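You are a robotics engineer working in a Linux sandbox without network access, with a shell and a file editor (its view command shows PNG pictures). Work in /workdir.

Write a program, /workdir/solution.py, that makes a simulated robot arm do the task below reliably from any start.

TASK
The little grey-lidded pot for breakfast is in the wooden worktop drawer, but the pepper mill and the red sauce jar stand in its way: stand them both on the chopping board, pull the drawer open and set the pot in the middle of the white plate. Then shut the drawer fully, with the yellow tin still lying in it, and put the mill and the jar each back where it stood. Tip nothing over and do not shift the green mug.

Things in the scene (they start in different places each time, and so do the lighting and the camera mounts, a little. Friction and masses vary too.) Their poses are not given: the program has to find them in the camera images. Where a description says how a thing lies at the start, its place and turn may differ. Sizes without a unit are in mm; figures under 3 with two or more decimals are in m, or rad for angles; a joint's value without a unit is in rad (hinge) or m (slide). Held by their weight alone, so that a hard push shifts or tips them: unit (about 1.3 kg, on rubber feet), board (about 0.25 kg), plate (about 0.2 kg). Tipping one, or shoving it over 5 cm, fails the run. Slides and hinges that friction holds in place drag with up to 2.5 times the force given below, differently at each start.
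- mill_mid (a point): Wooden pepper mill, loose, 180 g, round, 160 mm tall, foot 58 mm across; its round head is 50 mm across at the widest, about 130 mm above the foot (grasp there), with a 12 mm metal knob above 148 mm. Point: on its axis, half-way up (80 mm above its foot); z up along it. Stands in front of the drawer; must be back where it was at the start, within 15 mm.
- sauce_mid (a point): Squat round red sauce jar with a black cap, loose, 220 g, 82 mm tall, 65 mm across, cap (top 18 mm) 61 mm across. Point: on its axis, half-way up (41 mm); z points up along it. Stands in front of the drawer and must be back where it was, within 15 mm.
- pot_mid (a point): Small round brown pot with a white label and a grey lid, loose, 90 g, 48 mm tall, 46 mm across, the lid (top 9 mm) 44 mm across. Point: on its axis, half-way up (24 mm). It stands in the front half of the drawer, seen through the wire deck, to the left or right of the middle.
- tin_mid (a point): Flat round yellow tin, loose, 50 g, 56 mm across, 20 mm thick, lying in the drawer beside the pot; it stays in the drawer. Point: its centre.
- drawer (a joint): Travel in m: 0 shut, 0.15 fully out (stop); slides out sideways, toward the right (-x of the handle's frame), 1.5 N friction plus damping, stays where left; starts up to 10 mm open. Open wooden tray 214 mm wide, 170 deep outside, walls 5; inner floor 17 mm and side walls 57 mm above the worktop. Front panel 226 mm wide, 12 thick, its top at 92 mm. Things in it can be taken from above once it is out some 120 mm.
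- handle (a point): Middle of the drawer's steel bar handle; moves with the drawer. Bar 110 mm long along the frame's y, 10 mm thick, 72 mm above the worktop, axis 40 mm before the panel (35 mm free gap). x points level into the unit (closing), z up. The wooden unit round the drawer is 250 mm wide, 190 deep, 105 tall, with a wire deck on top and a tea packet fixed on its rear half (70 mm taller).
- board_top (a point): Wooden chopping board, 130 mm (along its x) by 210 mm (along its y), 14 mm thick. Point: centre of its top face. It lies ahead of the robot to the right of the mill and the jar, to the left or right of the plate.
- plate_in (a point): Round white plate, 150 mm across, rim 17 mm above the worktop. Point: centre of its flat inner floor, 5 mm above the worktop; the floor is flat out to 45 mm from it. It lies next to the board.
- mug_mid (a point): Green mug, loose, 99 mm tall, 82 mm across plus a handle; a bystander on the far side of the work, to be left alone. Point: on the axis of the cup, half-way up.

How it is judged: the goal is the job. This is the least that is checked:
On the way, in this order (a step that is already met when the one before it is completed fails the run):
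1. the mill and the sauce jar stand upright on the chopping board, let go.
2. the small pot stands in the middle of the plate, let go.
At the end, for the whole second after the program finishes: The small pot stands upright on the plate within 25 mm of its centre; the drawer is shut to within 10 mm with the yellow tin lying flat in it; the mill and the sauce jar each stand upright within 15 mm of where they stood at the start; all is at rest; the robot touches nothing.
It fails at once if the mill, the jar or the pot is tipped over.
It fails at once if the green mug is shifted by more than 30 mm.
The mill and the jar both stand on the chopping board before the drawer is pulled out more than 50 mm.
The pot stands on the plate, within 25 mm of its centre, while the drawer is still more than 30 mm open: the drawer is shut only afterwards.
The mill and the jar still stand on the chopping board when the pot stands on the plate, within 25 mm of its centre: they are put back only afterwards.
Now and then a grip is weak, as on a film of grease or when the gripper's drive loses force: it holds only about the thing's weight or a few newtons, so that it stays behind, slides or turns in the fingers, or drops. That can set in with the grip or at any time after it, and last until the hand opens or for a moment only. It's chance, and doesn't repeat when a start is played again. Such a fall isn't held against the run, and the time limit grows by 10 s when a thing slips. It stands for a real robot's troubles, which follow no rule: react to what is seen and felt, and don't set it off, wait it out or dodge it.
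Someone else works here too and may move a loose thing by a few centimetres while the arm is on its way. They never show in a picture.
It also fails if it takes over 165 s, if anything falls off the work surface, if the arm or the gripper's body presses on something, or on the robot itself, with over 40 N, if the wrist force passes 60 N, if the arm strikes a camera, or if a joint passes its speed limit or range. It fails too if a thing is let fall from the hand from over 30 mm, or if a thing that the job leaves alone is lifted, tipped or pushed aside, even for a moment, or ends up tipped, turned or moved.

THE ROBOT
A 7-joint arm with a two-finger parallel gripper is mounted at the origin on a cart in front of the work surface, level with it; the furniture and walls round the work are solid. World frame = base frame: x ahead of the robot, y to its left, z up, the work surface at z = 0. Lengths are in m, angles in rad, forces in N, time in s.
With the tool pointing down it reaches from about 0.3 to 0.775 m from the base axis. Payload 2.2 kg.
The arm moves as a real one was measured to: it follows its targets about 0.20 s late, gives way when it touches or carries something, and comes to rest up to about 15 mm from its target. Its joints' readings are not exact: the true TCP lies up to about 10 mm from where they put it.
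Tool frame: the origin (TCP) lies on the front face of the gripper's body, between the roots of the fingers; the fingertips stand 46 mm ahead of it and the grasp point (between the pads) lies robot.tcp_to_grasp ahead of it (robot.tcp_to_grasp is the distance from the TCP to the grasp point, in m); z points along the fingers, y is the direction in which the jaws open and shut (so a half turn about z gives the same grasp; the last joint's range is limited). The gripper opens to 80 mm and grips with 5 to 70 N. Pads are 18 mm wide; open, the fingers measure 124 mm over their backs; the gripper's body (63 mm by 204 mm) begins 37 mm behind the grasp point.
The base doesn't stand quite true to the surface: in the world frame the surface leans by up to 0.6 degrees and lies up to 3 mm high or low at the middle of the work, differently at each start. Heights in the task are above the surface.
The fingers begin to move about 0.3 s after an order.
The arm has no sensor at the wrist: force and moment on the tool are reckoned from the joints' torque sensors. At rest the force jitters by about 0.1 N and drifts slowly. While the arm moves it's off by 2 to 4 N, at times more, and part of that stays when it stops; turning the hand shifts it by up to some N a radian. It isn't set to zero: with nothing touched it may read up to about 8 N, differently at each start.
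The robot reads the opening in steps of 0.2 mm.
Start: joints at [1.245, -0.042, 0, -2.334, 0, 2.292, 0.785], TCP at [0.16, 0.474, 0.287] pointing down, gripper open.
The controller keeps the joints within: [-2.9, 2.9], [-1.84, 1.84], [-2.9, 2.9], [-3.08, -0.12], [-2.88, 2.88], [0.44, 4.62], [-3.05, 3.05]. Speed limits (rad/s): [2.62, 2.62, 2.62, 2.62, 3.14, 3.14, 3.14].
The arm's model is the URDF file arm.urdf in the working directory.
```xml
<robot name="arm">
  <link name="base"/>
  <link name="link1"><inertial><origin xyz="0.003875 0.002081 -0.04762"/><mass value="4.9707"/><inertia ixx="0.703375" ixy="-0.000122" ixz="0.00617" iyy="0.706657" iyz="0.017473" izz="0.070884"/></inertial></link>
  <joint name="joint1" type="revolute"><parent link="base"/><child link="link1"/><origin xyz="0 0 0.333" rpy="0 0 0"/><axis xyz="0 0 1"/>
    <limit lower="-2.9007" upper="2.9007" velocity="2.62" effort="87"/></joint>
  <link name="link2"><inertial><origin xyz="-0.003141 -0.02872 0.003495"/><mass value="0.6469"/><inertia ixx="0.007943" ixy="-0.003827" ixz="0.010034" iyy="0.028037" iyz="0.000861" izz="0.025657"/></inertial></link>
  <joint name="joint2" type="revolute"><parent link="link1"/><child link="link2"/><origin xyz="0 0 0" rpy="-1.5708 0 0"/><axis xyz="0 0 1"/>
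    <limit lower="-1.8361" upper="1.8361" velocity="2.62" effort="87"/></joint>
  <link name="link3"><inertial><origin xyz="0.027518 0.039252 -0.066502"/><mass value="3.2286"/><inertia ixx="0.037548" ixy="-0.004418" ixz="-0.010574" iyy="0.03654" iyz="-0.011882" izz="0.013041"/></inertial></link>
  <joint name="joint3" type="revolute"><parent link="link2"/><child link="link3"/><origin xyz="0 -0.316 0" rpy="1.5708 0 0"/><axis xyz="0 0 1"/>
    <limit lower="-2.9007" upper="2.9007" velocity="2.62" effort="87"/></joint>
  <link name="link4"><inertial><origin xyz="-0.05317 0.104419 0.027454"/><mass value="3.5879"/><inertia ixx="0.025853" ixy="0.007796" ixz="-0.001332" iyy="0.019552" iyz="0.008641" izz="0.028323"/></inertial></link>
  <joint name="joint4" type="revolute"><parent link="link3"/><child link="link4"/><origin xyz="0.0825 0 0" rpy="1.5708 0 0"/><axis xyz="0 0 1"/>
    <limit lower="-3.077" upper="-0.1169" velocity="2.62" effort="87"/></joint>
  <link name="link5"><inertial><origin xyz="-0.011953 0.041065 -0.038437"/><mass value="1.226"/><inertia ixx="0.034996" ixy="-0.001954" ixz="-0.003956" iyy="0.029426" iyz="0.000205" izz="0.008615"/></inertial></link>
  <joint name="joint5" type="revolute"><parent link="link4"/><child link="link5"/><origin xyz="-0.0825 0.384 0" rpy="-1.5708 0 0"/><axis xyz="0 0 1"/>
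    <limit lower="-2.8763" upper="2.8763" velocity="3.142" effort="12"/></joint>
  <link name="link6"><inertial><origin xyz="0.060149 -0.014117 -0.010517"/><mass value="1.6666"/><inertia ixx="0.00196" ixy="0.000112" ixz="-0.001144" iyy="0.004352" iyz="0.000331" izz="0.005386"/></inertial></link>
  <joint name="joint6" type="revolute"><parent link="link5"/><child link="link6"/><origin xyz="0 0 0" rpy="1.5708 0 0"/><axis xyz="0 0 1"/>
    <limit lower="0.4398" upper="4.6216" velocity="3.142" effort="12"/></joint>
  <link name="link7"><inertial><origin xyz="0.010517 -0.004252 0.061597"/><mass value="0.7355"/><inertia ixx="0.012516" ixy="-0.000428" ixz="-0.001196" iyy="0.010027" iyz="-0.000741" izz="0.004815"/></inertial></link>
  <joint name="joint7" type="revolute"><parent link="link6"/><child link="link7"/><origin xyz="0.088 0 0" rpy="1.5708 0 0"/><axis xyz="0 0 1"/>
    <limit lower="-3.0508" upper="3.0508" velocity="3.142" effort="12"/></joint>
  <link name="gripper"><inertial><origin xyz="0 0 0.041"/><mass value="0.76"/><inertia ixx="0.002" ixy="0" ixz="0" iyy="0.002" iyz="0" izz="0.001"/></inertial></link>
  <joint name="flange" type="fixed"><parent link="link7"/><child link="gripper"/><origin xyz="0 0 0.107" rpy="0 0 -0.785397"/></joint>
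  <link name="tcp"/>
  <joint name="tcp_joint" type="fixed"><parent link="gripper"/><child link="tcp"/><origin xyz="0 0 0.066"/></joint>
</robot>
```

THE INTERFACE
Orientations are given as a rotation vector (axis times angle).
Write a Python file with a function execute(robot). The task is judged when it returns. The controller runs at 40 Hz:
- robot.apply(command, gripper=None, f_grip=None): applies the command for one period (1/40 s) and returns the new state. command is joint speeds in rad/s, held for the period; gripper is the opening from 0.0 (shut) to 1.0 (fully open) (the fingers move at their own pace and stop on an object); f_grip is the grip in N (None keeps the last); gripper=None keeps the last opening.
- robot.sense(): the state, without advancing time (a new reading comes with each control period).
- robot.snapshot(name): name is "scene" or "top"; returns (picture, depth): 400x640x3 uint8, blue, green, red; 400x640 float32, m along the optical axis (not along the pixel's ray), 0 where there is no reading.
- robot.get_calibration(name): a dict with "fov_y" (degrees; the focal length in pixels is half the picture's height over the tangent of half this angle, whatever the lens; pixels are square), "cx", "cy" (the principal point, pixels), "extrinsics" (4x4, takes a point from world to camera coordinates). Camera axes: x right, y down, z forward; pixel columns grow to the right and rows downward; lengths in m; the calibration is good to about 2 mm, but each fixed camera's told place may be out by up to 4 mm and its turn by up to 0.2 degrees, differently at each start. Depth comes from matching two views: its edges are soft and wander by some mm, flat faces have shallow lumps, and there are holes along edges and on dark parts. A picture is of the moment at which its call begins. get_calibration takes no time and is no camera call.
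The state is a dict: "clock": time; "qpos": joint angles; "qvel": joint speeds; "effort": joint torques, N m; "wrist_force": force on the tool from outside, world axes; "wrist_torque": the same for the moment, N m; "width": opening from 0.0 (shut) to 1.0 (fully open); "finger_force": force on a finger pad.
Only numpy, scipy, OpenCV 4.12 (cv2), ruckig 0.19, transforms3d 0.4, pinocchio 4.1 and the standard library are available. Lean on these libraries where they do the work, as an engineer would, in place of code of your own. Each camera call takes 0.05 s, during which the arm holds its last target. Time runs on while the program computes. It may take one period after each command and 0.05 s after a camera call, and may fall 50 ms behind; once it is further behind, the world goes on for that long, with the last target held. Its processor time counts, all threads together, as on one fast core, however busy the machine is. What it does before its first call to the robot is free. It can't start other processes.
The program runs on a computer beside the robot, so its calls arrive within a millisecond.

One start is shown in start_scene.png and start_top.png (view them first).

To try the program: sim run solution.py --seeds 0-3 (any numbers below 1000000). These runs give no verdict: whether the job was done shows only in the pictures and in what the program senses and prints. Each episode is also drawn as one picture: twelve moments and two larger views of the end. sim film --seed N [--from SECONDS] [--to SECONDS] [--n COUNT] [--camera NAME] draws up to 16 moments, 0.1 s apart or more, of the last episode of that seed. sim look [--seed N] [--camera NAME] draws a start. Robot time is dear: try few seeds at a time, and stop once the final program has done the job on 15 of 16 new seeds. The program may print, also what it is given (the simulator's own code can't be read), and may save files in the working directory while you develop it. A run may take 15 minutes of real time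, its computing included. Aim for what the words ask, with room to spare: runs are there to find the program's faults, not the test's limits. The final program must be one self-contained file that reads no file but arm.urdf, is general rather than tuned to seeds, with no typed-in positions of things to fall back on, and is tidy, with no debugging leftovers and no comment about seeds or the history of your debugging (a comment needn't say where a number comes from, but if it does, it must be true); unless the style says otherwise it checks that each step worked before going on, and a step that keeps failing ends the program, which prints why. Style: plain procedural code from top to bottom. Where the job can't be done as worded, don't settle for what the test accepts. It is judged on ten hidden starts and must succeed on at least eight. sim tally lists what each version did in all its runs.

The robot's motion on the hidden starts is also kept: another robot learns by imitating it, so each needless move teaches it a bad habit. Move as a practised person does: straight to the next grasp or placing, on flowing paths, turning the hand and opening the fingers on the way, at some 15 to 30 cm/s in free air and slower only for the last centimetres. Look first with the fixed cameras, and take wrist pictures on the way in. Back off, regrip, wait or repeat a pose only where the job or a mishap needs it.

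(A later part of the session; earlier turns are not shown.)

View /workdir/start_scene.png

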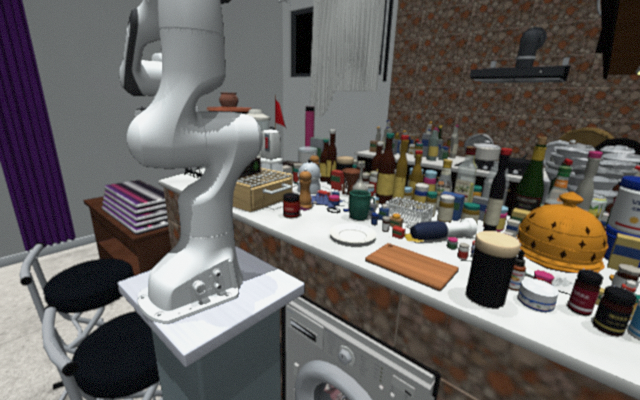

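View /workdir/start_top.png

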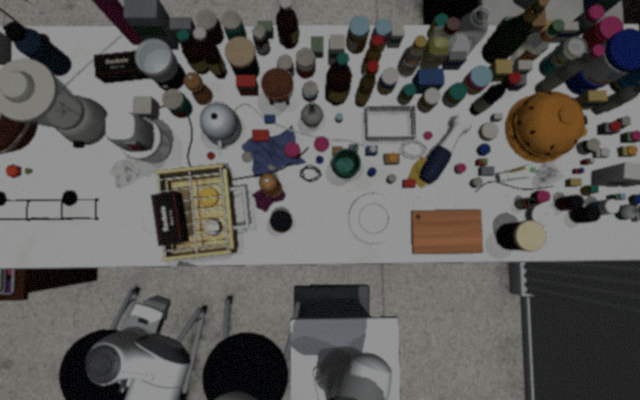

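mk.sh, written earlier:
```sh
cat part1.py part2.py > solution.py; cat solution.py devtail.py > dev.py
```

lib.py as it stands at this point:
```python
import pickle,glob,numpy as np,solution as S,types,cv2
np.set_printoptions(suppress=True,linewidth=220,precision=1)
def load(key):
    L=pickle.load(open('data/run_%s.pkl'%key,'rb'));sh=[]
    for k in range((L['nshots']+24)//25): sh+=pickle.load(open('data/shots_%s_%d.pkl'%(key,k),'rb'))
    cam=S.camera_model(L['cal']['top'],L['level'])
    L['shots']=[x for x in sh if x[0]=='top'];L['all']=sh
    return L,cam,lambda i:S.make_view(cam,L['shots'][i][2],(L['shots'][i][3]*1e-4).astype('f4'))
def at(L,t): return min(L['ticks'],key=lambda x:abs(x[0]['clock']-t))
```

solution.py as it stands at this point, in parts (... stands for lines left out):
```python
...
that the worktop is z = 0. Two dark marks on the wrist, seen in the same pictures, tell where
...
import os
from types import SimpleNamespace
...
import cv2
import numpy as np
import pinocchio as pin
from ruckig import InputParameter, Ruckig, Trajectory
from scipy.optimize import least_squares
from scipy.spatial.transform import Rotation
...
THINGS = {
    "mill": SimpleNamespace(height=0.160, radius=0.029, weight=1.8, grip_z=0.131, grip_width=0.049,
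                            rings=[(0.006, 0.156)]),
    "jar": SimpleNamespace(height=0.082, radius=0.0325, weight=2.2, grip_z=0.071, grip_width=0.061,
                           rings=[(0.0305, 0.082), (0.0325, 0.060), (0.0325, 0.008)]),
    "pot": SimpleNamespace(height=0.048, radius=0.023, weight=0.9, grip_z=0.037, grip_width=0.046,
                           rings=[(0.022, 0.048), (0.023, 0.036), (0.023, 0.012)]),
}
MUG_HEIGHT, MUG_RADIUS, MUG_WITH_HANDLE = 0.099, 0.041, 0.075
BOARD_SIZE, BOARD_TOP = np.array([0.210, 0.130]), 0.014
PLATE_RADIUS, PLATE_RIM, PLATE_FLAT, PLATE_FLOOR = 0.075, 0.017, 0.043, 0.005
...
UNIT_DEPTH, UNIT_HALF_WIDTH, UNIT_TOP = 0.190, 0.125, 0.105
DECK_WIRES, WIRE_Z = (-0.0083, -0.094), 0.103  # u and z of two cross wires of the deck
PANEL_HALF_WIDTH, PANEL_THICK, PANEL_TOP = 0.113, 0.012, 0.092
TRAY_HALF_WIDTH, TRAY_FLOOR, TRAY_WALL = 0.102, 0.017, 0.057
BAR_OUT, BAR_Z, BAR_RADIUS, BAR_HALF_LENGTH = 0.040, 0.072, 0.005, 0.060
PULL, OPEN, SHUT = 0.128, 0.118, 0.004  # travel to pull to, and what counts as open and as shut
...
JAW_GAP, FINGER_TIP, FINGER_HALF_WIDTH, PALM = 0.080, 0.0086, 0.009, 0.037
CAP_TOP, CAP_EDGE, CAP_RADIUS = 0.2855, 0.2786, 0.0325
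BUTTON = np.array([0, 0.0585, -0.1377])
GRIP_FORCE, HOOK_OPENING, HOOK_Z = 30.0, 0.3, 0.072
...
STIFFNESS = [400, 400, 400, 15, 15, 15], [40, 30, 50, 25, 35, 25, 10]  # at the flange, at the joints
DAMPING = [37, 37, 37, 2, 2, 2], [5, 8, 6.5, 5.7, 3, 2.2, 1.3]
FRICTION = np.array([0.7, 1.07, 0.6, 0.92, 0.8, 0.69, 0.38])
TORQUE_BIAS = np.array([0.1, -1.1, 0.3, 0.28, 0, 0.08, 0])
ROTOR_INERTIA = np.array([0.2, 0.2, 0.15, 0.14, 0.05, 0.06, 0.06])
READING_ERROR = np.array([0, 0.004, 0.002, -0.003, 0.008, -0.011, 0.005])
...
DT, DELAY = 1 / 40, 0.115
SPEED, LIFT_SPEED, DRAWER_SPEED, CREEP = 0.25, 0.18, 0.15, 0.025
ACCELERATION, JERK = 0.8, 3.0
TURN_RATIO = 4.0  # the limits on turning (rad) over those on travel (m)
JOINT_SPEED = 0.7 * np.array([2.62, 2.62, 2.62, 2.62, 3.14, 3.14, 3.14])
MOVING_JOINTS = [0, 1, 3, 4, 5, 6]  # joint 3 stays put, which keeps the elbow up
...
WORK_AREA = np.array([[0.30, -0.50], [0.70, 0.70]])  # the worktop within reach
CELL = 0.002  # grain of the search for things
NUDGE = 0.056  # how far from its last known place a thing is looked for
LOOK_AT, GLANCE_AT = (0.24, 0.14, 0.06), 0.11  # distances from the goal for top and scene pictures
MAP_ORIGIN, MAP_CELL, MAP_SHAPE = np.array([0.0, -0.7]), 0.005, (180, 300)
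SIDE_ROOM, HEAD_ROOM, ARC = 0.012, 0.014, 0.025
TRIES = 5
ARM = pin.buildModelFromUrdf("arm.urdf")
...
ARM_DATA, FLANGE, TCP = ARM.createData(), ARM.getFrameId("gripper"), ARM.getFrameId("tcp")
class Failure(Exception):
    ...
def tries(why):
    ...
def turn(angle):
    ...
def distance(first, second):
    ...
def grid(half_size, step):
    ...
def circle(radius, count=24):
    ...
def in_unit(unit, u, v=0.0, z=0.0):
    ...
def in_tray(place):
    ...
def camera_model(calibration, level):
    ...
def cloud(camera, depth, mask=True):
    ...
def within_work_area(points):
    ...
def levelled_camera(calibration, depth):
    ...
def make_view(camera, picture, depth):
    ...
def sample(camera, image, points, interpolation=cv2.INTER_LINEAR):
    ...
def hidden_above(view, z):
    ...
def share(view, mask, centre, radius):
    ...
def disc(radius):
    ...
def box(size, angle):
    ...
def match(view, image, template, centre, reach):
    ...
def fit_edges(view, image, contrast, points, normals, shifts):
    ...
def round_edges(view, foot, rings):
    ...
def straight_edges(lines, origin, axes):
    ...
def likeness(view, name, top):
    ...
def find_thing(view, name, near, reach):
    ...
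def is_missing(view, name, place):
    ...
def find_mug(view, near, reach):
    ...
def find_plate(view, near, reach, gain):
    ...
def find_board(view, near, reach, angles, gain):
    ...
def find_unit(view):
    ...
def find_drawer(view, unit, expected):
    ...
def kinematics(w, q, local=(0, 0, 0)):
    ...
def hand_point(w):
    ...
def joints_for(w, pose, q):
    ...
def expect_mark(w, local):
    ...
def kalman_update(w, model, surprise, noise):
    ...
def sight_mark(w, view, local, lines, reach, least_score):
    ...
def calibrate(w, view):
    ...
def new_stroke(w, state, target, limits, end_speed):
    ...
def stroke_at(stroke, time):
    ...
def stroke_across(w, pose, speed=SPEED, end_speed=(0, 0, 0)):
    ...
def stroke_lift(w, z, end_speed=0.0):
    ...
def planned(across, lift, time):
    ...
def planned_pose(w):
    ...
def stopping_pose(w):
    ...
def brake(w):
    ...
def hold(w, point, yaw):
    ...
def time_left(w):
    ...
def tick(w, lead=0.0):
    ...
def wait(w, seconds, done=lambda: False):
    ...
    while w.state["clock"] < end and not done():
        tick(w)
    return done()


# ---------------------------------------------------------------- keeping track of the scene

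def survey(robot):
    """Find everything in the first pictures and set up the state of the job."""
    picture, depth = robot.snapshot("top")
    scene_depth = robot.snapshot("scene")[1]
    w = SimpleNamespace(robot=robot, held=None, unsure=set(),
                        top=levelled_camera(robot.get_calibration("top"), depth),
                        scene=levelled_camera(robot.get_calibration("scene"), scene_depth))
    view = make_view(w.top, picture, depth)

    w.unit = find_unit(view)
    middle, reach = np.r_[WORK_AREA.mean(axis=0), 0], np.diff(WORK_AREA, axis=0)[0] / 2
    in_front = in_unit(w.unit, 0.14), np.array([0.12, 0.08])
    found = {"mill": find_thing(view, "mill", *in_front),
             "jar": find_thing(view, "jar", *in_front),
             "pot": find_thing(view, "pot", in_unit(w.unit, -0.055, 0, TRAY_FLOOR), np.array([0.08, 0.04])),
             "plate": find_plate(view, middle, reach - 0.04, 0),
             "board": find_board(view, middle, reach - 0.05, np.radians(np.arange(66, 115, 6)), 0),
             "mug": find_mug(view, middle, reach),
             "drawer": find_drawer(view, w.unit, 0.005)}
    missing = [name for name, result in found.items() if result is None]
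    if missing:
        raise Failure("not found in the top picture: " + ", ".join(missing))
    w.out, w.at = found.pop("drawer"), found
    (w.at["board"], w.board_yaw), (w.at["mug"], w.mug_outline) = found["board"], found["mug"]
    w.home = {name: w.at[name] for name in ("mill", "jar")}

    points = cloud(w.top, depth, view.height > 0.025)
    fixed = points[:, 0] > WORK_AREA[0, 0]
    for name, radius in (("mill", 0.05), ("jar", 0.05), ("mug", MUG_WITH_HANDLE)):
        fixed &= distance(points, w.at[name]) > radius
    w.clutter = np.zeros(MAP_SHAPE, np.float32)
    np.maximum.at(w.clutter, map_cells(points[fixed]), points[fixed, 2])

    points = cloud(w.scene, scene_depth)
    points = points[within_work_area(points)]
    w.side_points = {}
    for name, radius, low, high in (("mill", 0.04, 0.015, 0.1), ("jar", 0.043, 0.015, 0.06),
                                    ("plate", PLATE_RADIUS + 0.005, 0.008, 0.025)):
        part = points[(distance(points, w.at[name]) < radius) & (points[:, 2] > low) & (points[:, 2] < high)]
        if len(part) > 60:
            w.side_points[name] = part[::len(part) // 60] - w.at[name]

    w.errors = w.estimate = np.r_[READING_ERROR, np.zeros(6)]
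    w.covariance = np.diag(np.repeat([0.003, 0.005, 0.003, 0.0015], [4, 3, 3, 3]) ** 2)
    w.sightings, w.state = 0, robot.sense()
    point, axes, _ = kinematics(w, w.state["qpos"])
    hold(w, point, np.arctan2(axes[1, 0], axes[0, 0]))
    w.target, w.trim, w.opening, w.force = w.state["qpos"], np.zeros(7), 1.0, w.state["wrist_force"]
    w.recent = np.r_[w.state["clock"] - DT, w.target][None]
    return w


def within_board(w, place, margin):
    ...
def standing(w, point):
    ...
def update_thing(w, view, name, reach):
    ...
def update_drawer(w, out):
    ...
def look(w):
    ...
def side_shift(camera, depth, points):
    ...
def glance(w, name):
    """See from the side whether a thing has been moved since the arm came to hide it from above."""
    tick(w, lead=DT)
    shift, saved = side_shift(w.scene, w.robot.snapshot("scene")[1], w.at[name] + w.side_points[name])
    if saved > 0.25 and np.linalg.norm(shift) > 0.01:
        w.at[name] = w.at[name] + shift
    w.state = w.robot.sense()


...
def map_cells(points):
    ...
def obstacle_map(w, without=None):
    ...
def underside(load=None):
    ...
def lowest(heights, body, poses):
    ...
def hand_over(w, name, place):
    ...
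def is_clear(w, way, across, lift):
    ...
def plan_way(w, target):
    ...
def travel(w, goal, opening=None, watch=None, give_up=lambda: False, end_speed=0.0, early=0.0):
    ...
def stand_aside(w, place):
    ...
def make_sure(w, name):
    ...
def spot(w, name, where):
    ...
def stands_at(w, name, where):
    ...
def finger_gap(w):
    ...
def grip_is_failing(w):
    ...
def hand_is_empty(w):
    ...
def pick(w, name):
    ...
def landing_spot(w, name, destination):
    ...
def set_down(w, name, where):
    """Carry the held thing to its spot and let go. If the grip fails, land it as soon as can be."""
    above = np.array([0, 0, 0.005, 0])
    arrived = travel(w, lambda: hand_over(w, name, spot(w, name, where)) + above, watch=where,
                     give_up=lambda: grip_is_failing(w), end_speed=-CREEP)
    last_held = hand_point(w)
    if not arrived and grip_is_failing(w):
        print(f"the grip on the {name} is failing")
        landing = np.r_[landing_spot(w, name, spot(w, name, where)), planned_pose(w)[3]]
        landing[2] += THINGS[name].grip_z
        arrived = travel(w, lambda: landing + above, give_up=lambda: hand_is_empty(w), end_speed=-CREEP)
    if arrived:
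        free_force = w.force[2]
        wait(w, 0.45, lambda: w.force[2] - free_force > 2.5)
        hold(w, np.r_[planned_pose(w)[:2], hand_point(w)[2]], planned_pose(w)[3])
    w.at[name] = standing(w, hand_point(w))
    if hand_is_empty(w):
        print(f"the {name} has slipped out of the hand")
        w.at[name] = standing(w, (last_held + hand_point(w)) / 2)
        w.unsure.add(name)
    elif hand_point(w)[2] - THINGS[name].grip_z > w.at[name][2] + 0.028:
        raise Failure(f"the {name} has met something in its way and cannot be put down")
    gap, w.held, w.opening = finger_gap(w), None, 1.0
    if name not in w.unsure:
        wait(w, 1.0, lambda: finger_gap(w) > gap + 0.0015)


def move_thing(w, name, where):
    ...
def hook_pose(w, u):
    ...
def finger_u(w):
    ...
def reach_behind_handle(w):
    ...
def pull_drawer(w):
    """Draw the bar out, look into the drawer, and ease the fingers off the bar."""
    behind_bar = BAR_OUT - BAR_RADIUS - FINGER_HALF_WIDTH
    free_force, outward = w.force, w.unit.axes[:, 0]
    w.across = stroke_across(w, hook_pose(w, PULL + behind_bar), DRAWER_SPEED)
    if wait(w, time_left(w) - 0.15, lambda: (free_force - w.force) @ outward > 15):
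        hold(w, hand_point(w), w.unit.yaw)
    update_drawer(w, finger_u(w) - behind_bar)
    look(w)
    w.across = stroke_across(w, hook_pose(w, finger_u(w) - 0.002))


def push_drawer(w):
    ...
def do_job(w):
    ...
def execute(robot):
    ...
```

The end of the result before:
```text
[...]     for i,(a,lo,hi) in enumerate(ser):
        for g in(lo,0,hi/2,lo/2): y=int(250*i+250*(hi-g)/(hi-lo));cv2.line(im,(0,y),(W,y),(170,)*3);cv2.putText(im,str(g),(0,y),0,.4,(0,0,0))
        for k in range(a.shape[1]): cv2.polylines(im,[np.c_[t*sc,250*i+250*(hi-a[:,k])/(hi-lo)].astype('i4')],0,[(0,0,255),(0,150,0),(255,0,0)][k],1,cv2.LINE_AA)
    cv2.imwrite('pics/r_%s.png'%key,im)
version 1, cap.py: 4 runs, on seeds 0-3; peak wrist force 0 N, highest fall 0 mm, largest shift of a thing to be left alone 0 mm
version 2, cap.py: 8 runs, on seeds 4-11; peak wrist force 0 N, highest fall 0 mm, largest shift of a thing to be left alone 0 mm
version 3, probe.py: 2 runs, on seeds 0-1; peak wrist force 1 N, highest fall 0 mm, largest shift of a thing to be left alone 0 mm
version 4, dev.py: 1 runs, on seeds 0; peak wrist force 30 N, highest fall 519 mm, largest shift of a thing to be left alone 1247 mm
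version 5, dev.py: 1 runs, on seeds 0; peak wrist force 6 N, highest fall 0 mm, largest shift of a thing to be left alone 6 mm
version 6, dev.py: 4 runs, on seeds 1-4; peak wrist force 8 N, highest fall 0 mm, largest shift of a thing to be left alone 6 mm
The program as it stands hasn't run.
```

```bash
cd /workdir && sed -i 's/if saved > 0.25 and/if saved > 0.2 and/' solution.py && sed -i 's/_TOUCH=True/_TOUCH=False/' devtail.py && sh mk.sh && rm -f data/shots_0.10065* && time sim run dev.py --seeds 5-8
```

```text
seed 5: ran (45.76 s, 0.46 s of it while the program computed)
  peaks (forces smoothed over 0.04 s; joint_speed as a share of its limit): {'wrist_N': 6.45, 'joint_speed': 0.27}
  printed:
    key 0.09623
    Done: drawer 1 mm out; pot 1 mm from its spot, jar 2 mm from its spot, mill 1 mm from its spot
seed 6: ran (37.96 s, 0.53 s of it while the program computed)
  peaks (forces smoothed over 0.04 s; joint_speed as a share of its limit): {'wrist_N': 7.11, 'joint_speed': 0.28}
  printed:
    key 0.06982
    Done: drawer 1 mm out; pot 1 mm from its spot, jar 1 mm from its spot, mill 2 mm from its spot
seed 7: ran (39.21 s, 0.38 s of it while the program computed)
  peaks (forces smoothed over 0.04 s; joint_speed as a share of its limit): {'wrist_N': 5.84, 'joint_speed': 0.3}
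  printed:
    key 0.07355
    Done: drawer 0 mm out; pot 2 mm from its spot, jar 1 mm from its spot, mill 3 mm from its spot
seed 8: ran (45.24 s, 0.42 s of it while the program computed)
  peaks (forces smoothed over 0.04 s; joint_speed as a share of its limit): {'wrist_N': 6.34, 'joint_speed': 0.27}; upsets: ['board was moved 16 mm at 5.6 s']
  printed:
    key 0.09397
    Done: drawer 0 mm out; pot 1 mm from its spot, jar 5 mm from its spot, mill 1 mm from its spot
seed 5 drawn, picture: /workdir/pics/film_24_5.png
seed 6 drawn, picture: /workdir/pics/film_24_6.png
seed 7 drawn, picture: /workdir/pics/film_24_7.png
seed 8 drawn, picture: /workdir/pics/film_24_8.png
4 run

real	7m51.831s
user	0m0.081s
sys	0m0.025s
```

```bash
cd /workdir && python3 rep.py 0.09623 0.06982 0.07355 0.09397
```

View /workdir/pics/film_24_8.png

```text
== 0.09623 errors [ -0.6   6.3   0.4   1.2  11.2 -12.4   5.2  -1.9   0.   -3.9   0.5  -0.   -0.2] first tick 0.5167
  0.49-3.19 pick ['mill'] True [406.5 253.5 130.2] 47.3
  3.19-6.67 set_down ['mill', 'board'] None [ 412.9 -294.1  144.2] 49.1
  6.67-10.49 pick ['jar'] True [507.3 276.9  69.7] 60.2
  10.49-14.02 set_down ['jar', 'board'] None [ 402.7 -199.3   83.1] 62.3
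  17.32-18.72 pull_drawer [] None [456.1 238.3  71. ] 24.0
  18.72-20.69 pick ['pot'] True [503.  327.2  54. ] 45.2
  20.69-24.07 set_down ['pot', 'plate'] None [427.3 -50.   40.7] 47.3
  26.19-27.79 push_drawer [] None [453.6 382.   72.1] 24.0
  27.79-31.77 pick ['jar'] True [ 400.5 -201.2   84.7] 60.2
  31.77-35.22 set_down ['jar', 'home'] None [507.6 276.9  71. ] 62.5
  35.22-39.19 pick ['mill'] True [ 410.7 -293.3  145.2] 47.3
  39.19-42.72 set_down ['mill', 'home'] None [405.3 254.9 131.5] 49.1
  42.72-44.32 stand_aside [] None [405.1 405.  207.6] 80.0
  grip mill first contact offset 2.5
  grip jar first contact offset 0.8
  grip pot first contact offset 0.1
  grip jar first contact offset 2.1
  grip mill first contact offset 0.2
  glances [('2.0', array([0., 0.]), '0.00'), ('9.4', array([2., 0.]), '0.01'), ('22.7', array([-6.,  0.]), '0.07'), ('30.6', array([-2.,  6.]), '0.19'), ('37.7', array([2., 4.]), '0.18')]
  look 1.27 +0.075 cpu 0.192 out 0.5  1 
  look 8.74 +0.075 cpu 0.205 out 0.5  7 {'mill': array([   6.5, -546. ,   14. ])}
  look 15.99 +0.075 cpu 0.219 out 0.0  13 {'jar': array([-105.5, -475.6,   14. ])}
  look 18.64 +0.075 cpu 0.129 out 125.4  16 {'pot': array([   2. , -125.3,    0. ])}
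  look 24.92 +0.075 cpu 0.205 out 127.5  21 {'pot': array([ -76.2, -379.1,  -12. ])}
  look 37.19 +0.075 cpu 0.191 out -0.5  30 {'jar': array([103.8, 477.8, -14. ])}
  look 43.42 +0.075 cpu 0.203 out 0.0  36 {'mill': array([ -6.1, 547. , -14. ])}
== 0.06982 errors [  0.8   3.5   2.2  -2.1   9.3 -11.5   5.3  -0.4  -0.6   3.5  -1.4  -0.3   0.2] first tick 0.55
  0.53-3.83 pick ['mill'] True [522.4 146.1 129.8] 47.3
  3.83-6.28 set_down ['mill', 'board'] None [ 426.5 -111.2  144.8] 49.3
  6.28-8.90 pick ['jar'] True [408.7 159.   69.9] 60.2
  8.90-10.97 set_down ['jar', 'board'] None [426.  -16.2  83.6] 62.5
  13.05-14.38 pull_drawer [] None [465.8 134.2  71.1] 24.0
  14.38-16.35 pick ['pot'] True [413.3 235.4  54. ] 45.0
  16.35-20.40 set_down ['pot', 'plate'] None [ 426.3 -359.9   41.3] 47.3
  23.32-24.90 push_drawer [] None [459.6 277.5  72.5] 24.0
  24.90-27.68 pick ['jar'] True [424.3 -16.8  84.7] 60.2
  27.68-29.77 set_down ['jar', 'home'] None [408.9 157.5  71.3] 62.5
  29.77-32.52 pick ['mill'] True [ 426.1 -111.2  145.4] 47.3
  32.52-34.88 set_down ['mill', 'home'] None [520.8 147.6 132.3] 49.3
  34.88-36.48 stand_aside [] None [520.9 297.3 207.6] 80.0
  grip mill first contact offset 0.1
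  grip jar first contact offset 0.8
  grip pot first contact offset 1.8
  grip jar first contact offset 2.1
  grip mill first contact offset 0.2
  glances [('2.6', array([2., 2.]), '0.04'), ('7.8', array([0., 0.]), '0.00'), ('19.1', array([ 4., -2.]), '0.03'), ('26.5', array([-2.,  0.]), '0.02'), ('31.1', array([ 2., -4.]), '0.09')]
  look 1.93 +0.075 cpu 0.206 out 10.5  1 
  look 7.15 +0.075 cpu 0.242 out 10.5  7 {'mill': array([ -95. , -257.7,   14. ])}
  look 11.78 +0.075 cpu 0.211 out 10.5  12 {'jar': array([  16.2, -174.1,   14. ])}
  look 14.30 +0.075 cpu 0.240 out 125.5  15 {'pot': array([   3.4, -114.9,    0. ])}
  look 22.10 +0.075 cpu 0.222 out 127.0  20 {'pot': array([  11.1, -593.7,  -12. ])}
  look 25.95 +0.075 cpu 0.208 out 0.0  23 {'pot': array([0. , 4.7, 0. ])}
  look 26.35 +0.075 cpu 0.243 out 1.0  24 {'pot': array([ 0.7, -4.7,  0. ])}
  look 30.52 +0.075 cpu 0.219 out 1.5  28 {'jar': array([-17.1, 174.4, -14. ])}
  look 30.93 +0.075 cpu 0.266 out 1.0  29 {'pot': array([0.2, 4. , 0. ])}
  look 33.15 +0.075 cpu 0.264 out 1.0  31 {'pot': array([ 0.7, -4. ,  0. ])}
  look 35.60 +0.075 cpu 0.211 out 1.0  34 {'mill': array([ 94.6, 256.3, -14. ])}
== 0.07355 errors [  1.2   1.5   1.8  -4.   10.6 -10.4   5.7  -0.4  -0.9   2.6   0.1  -0.8   0.4] first tick 0.45
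  0.42-3.58 pick ['mill'] True [521.1 206.7 129.9] 47.3
  3.58-6.20 set_down ['mill', 'board'] None [ 448.4 -102.6  144.1] 49.3
  6.20-8.93 pick ['jar'] True [415.9 221.4  69.8] 60.2
  8.93-11.20 set_down ['jar', 'board'] None [448.   -6.8  83.6] 62.5
  13.45-14.85 pull_drawer [] None [465.7 188.   70.9] 24.0
  14.85-16.82 pick ['pot'] True [417.5 278.9  54.1] 45.2
  16.82-20.95 set_down ['pot', 'plate'] None [ 391.7 -351.9   41.7] 47.1
  23.93-25.55 push_drawer [] None [464.4 332.9  72.1] 24.0
  25.55-28.48 pick ['jar'] True [447.5  -7.3  84.7] 60.4
  28.48-30.68 set_down ['jar', 'home'] None [416.8 221.2  71.5] 62.5
  30.68-33.62 pick ['mill'] True [ 448.1 -102.2  145.3] 47.3
  33.62-36.15 set_down ['mill', 'home'] None [519.  209.5 131.6] 49.3
  36.15-37.77 stand_aside [] None [518.8 359.5 207.7] 80.0
  grip mill first contact offset 1.2
  grip jar first contact offset 0.0
  grip pot first contact offset 0.1
  grip jar first contact offset 0.8
  grip mill first contact offset 0.1
  glances [('2.3', array([2., 0.]), '0.01'), ('7.9', array([ 0., -2.]), '0.00'), ('19.7', array([ 4., -2.]), '0.01'), ('27.3', array([-2.,  2.]), '0.01'), ('32.2', array([-4.,  2.]), '0.08')]
  look 1.68 +0.075 cpu 0.219 out 2.5  1 
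  look 7.28 +0.075 cpu 0.204 out 2.5  7 {'mill': array([ -71.6, -309.9,   14. ])}
  look 12.20 +0.075 cpu 0.254 out 3.0  12 {'jar': array([  29.8, -227.3,   14. ])}
  look 14.78 +0.075 cpu 0.231 out 126.0  15 {'pot': array([   0.9, -123. ,    0. ])}
  look 22.80 +0.075 cpu 0.230 out 127.5  20 {'pot': array([ -26.5, -632.2,  -12. ])}
  look 27.15 +0.075 cpu 0.254 out 0.0  24 {'pot': array([ 0.5, -5. ,  0. ])}
  look 31.62 +0.075 cpu 0.315 out 0.0  28 {'jar': array([-31.8, 225.7, -14. ]), 'pot': array([2., 5., 0.])}
  look 32.02 +0.075 cpu 0.239 out 0.0  29 {'pot': array([-1.7, -4.2,  0. ])}
  look 32.35 +0.075 cpu 0.208 out 0.0  30 {'pot': array([0.3, 4.3, 0. ])}
  look 35.15 +0.075 cpu 0.204 out -0.5  33 {'pot': array([-0.5, -4. ,  0. ])}
  look 36.85 +0.075 cpu 0.204 out -0.5  34 {'mill': array([ 70.8, 310.1, -14. ])}
== 0.09397 errors [-1.2  3.1  2.4 -6.2 10.3 -8.8  2.1  0.  -3.   4.3  1.2  0.3 -0.2] first tick 0.4583
  0.43-3.33 pick ['mill'] True [426.  196.2 129.9] 48.0
  3.33-6.98 set_down ['mill', 'board'] None [ 396.2 -360.3  143.5] 50.2
  6.98-10.76 pick ['jar'] True [528.5 204.7  69.7] 60.2
  10.76-14.06 set_down ['jar', 'board'] None [ 399.3 -250.4   82. ] 62.5
  17.26-18.61 pull_drawer [] None [477.1 183.8  71. ] 24.0
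  18.61-20.66 pick ['pot'] True [421.  278.2  54. ] 45.2
  20.66-23.86 set_down ['pot', 'plate'] None [ 418.9 -107.9   41. ] 47.1
  25.98-27.58 push_drawer [] None [460.8 326.   72.4] 24.0
  27.58-31.56 pick ['jar'] True [ 390.  -255.5   85. ] 59.9
  31.56-34.78 set_down ['jar', 'home'] None [527.9 204.2  72.3] 62.0
  34.78-38.73 pick ['mill'] True [ 396.  -358.1  145.1] 48.0
  38.73-42.18 set_down ['mill', 'home'] None [425.  197.5 132.6] 50.2
  42.18-43.78 stand_aside [] None [425.2 347.2 207.3] 80.0
  grip mill first contact offset 0.8
  grip jar first contact offset 3.3
  grip pot first contact offset 0.1
  grip jar first contact offset 10.0
  grip mill first contact offset 0.8
  glances [('2.1', array([0., 2.]), '0.00'), ('9.7', array([-4., -2.]), '0.05'), ('22.5', array([0., 2.]), '0.02'), ('30.3', array([ -8., -12.]), '0.40'), ('37.3', array([ 0., -2.]), '0.01')]
  look 1.43 +0.075 cpu 0.236 out 8.5  1 
  look 9.08 +0.075 cpu 0.211 out 8.5  7 {'mill': array([ -28.5, -552.8,   14. ]), 'board': array([ 4., 14.,  0.])}
  look 16.03 +0.075 cpu 0.204 out 8.5  13 {'jar': array([-130.5, -446.5,   14. ])}
  look 18.53 +0.075 cpu 0.230 out 125.2  16 {'pot': array([  10.9, -116.2,    0. ])}
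  look 24.76 +0.075 cpu 0.240 out 126.5  21 {'pot': array([  -3.2, -387.8,  -12. ])}
  look 30.56 +0.075 cpu 0.238 out 0.0  26 {'jar': array([ -8., -12.,   0.])}
  look 36.73 +0.075 cpu 0.241 out 0.0  30 {'jar': array([135.9, 466.7, -14. ])}
  look 42.88 +0.075 cpu 0.249 out 0.0  36 {'mill': array([ 28.2, 554. , -14. ])}
  look 43.78 +0.075 cpu 0.239 out 0.0  38 {'jar': array([-2.5, -5. ,  0. ])}
```

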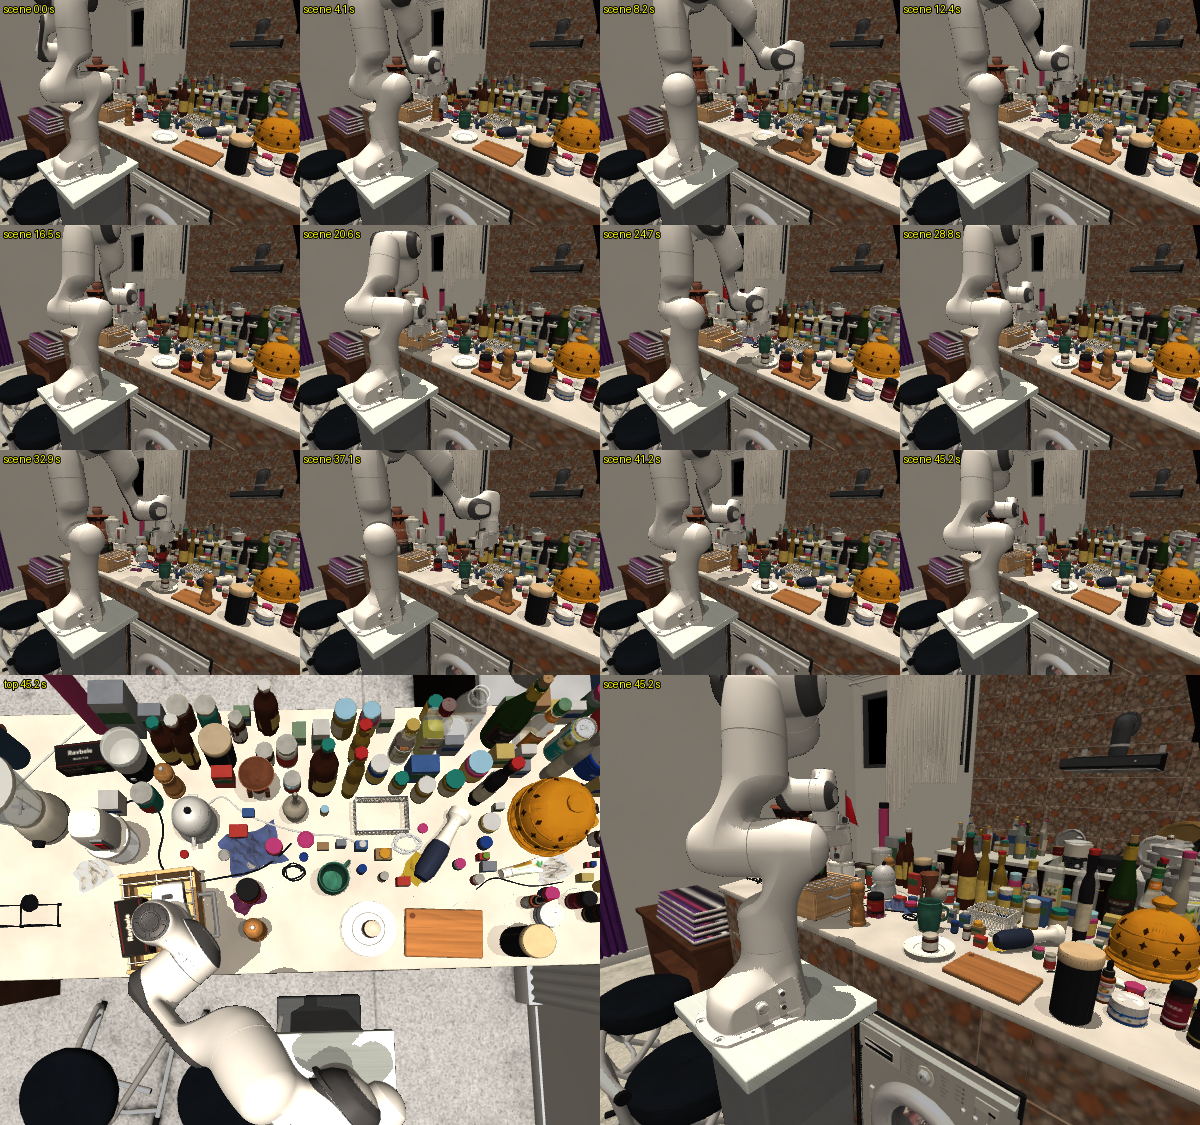

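View /workdir/pics/r_0.09397.png

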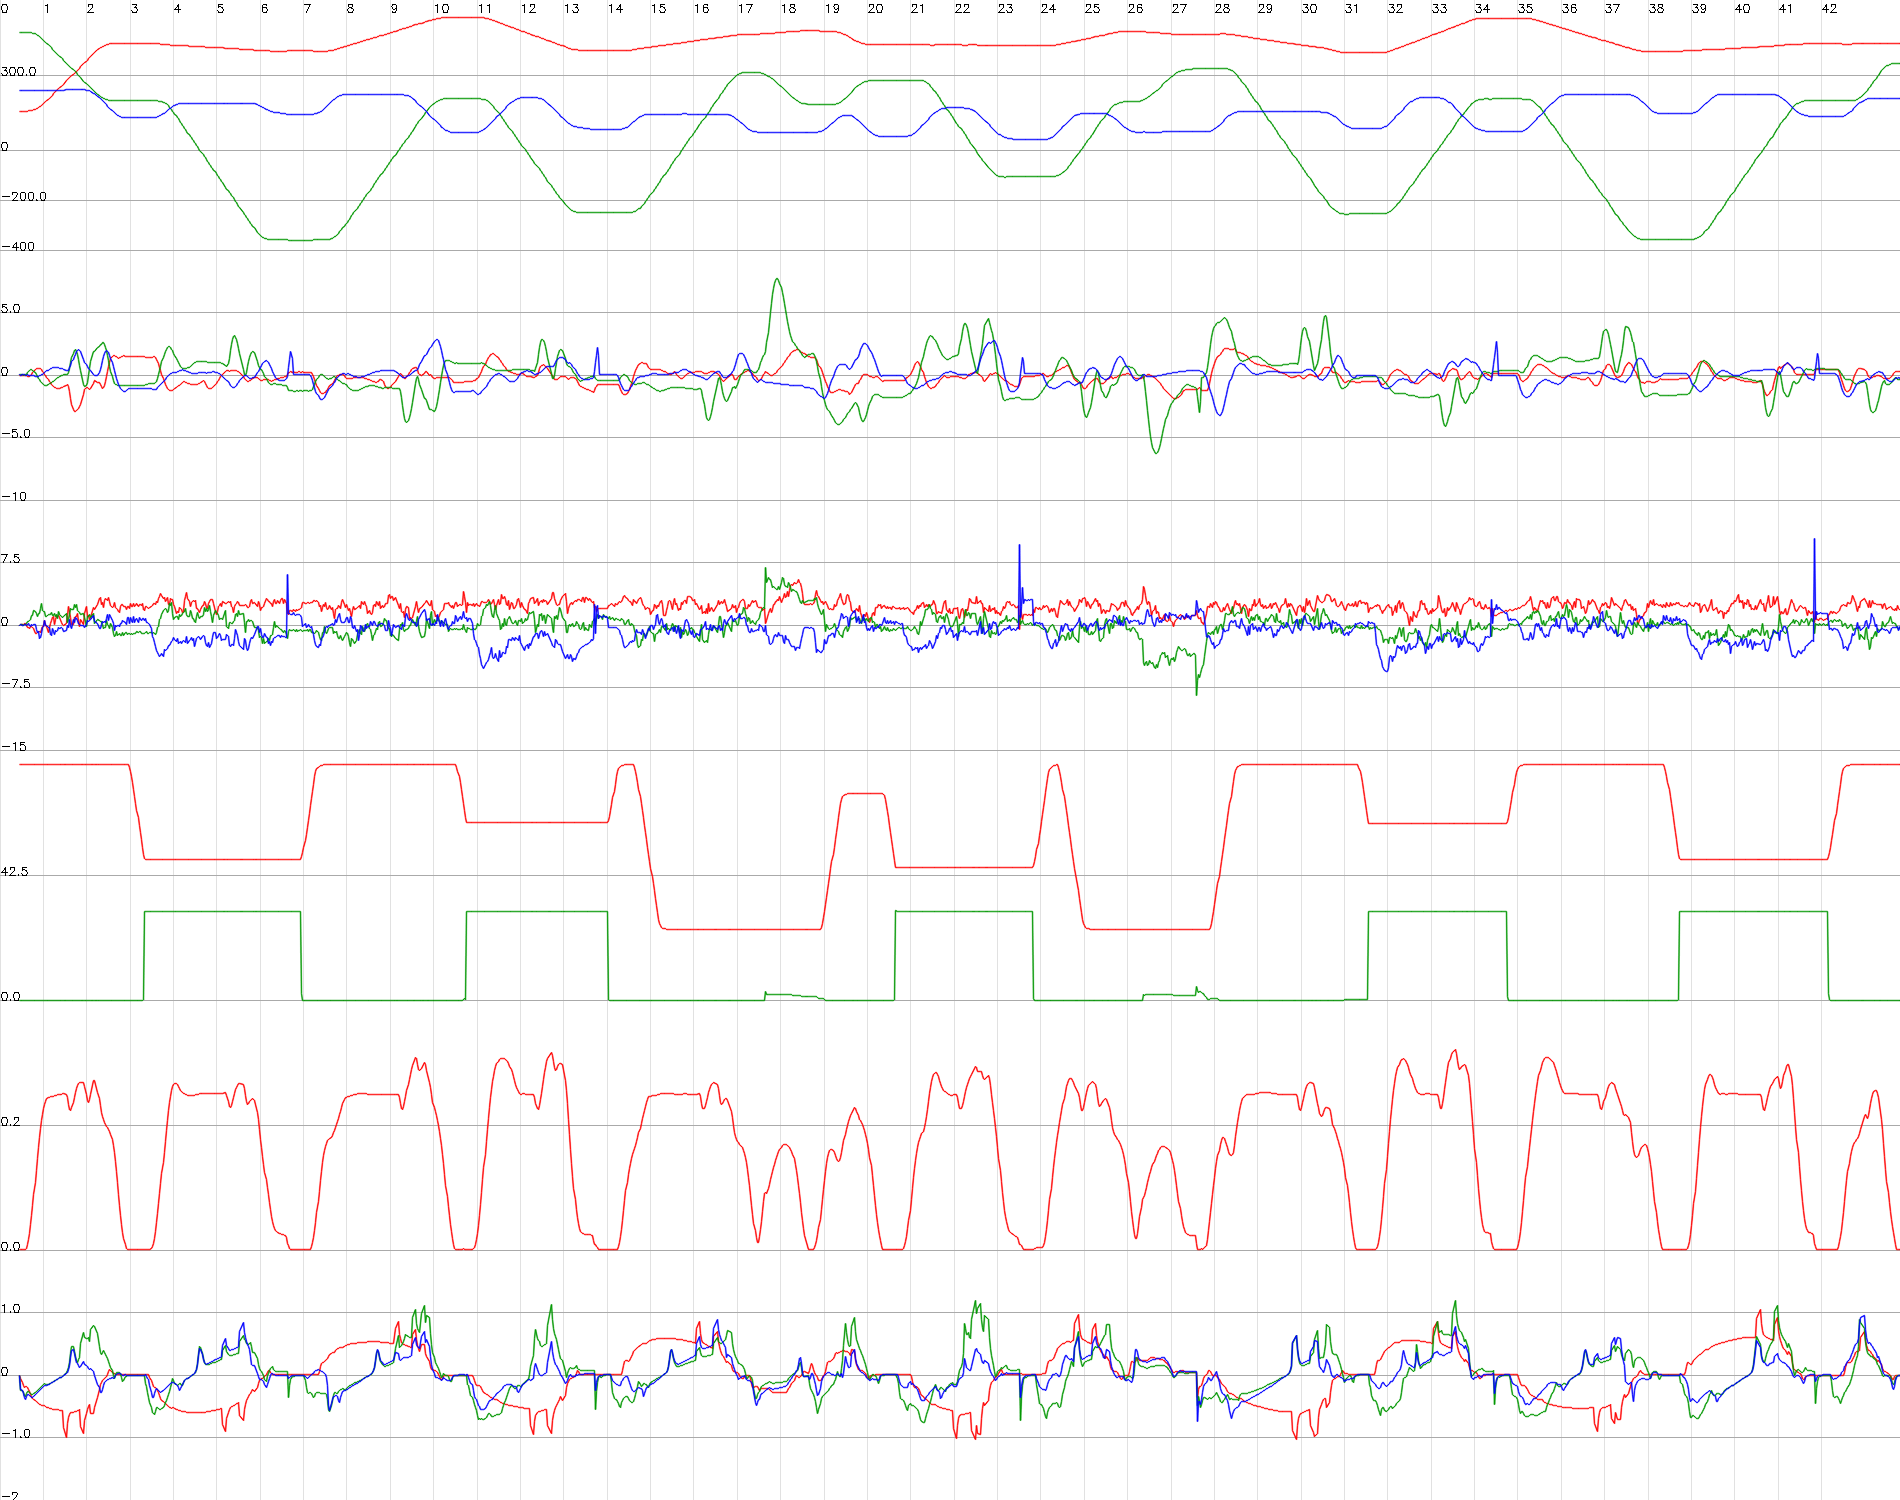

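```bash
cd /workdir && python3 - <<'E'
s=open('solution.py').read()
old=s[s.index("    points = cloud(w.scene, scene_depth)\n"):s.index("    w.errors = w.estimate = np.r_[READING")]
s=s.replace(old,"    note_sides(w, scene_depth)\n\n")
s=s.replace('''def survey(robot):''','''def note_sides(w, depth):
    """Keep points of things as the scene camera sees them; they fit only near the present places."""
    points = cloud(w.scene, depth)
    points = points[within_work_area(points)]
    w.side_points = {}
    for name, radius, low, high in (("mill", 0.04, 0.015, 0.1), ("jar", 0.043, 0.015, 0.06),
                                    ("plate", PLATE_RADIUS + 0.005, 0.008, 0.025)):
        part = points - w.at[name]
        part = part[(np.hypot(part[:, 0], part[:, 1]) < radius) & (part[:, 2] > low) & (part[:, 2] < high)]
        if len(part) > 60:
            w.side_points[name] = part[::len(part) // 60]


def survey(robot):''')
s=s.replace("""    w.at[name] = standing(w, hand_point(w))
    if hand_is_empty(w):""","""    w.at[name] = standing(w, hand_point(w))
    w.side_points.pop(name, None)
    if hand_is_empty(w):""")
s=s.replace("""    look(w)
    w.across = stroke_across(w, hook_pose(w, finger_u(w) - 0.002))
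""","""    look(w)
    note_sides(w, w.robot.snapshot("scene")[1])
    w.state = w.robot.sense()
    w.across = stroke_across(w, hook_pose(w, finger_u(w) - 0.002))
""")
s=s.replace("saved > 0.2 and","saved > 0.22 and")
open('solution.py','w').write(s)
E
cat > t4.py <<'E'
import pickle,sys,numpy as np,glob
from types import SimpleNamespace as N
import solution as S
np.set_printoptions(suppress=True,precision=1)
for key in sys.argv[1:]:
    L=pickle.load(open('data/run_%s.pkl'%key,'rb'))
    sh=sum((pickle.load(open(f,'rb')) for f in sorted(glob.glob('data/shots_%s_*.pkl'%key))),[])
    sc=[(s['clock'],d.astype('f4')/1e4) for n,s,i,d in sh if n=='scene']
    w=N(scene=S.levelled_camera(L['cal']['scene'],sc[0][1]))
    w.at=[l for l in L['looks'] if l[0]<sc[3][0]][-1][3]
    S.note_sides(w,sc[3][1])
    for name,(t,d) in (('jar',sc[4]),('mill',sc[5])):
        if name in w.side_points:
            r=S.side_shift(w.scene,d,w.at[name]+w.side_points[name]);print(key,name,r[0]*1e3,round(r[1],2),end=' | ')
            for off in([.02,0,0],[0,.02,0],[-.02,.02,0]):
                r=S.side_shift(w.scene,d,w.at[name]+w.side_points[name]-off);print(r[0][:2]*1e3,round(r[1],2),end=' ')
            print()
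        else: print(key,name,'none')
E
python3 t4.py 0.09623 0.06982 0.07355 0.09397
```

```text
0.09623 jar [2. 0. 0.] 0.0 | [22.  0.] 0.72 [ 2. 20.] 0.6 [-18.  20.] 0.58 
0.09623 mill [0. 0. 0.] 0.0 | [20.  0.] 0.75 [ 0. 20.] 0.61 [-20.  20.] 0.73 
0.06982 jar [-2.  2.  0.] 0.05 | [18.  2.] 0.63 [-2. 22.] 0.6 [-22.  22.] 0.47 
0.06982 mill [0. 0. 0.] 0.0 | [20.  0.] 0.64 [ 0. 20.] 0.53 [-20.  20.] 0.6 
0.07355 jar [0. 0. 0.] 0.0 | [20.  0.] 0.61 [ 0. 20.] 0.54 [-20.  20.] 0.52 
0.07355 mill [0. 0. 0.] 0.0 | [20.  0.] 0.68 [ 0. 20.] 0.6 [-20.  20.] 0.64 
0.09397 jar [0. 0. 0.] 0.0 | [20.  0.] 0.73 [ 0. 20.] 0.54 [-20.  20.] 0.64 
0.09397 mill [2. 0. 0.] 0.01 | [22.  0.] 0.64 [ 2. 20.] 0.52 [-18.  20.] 0.64
```

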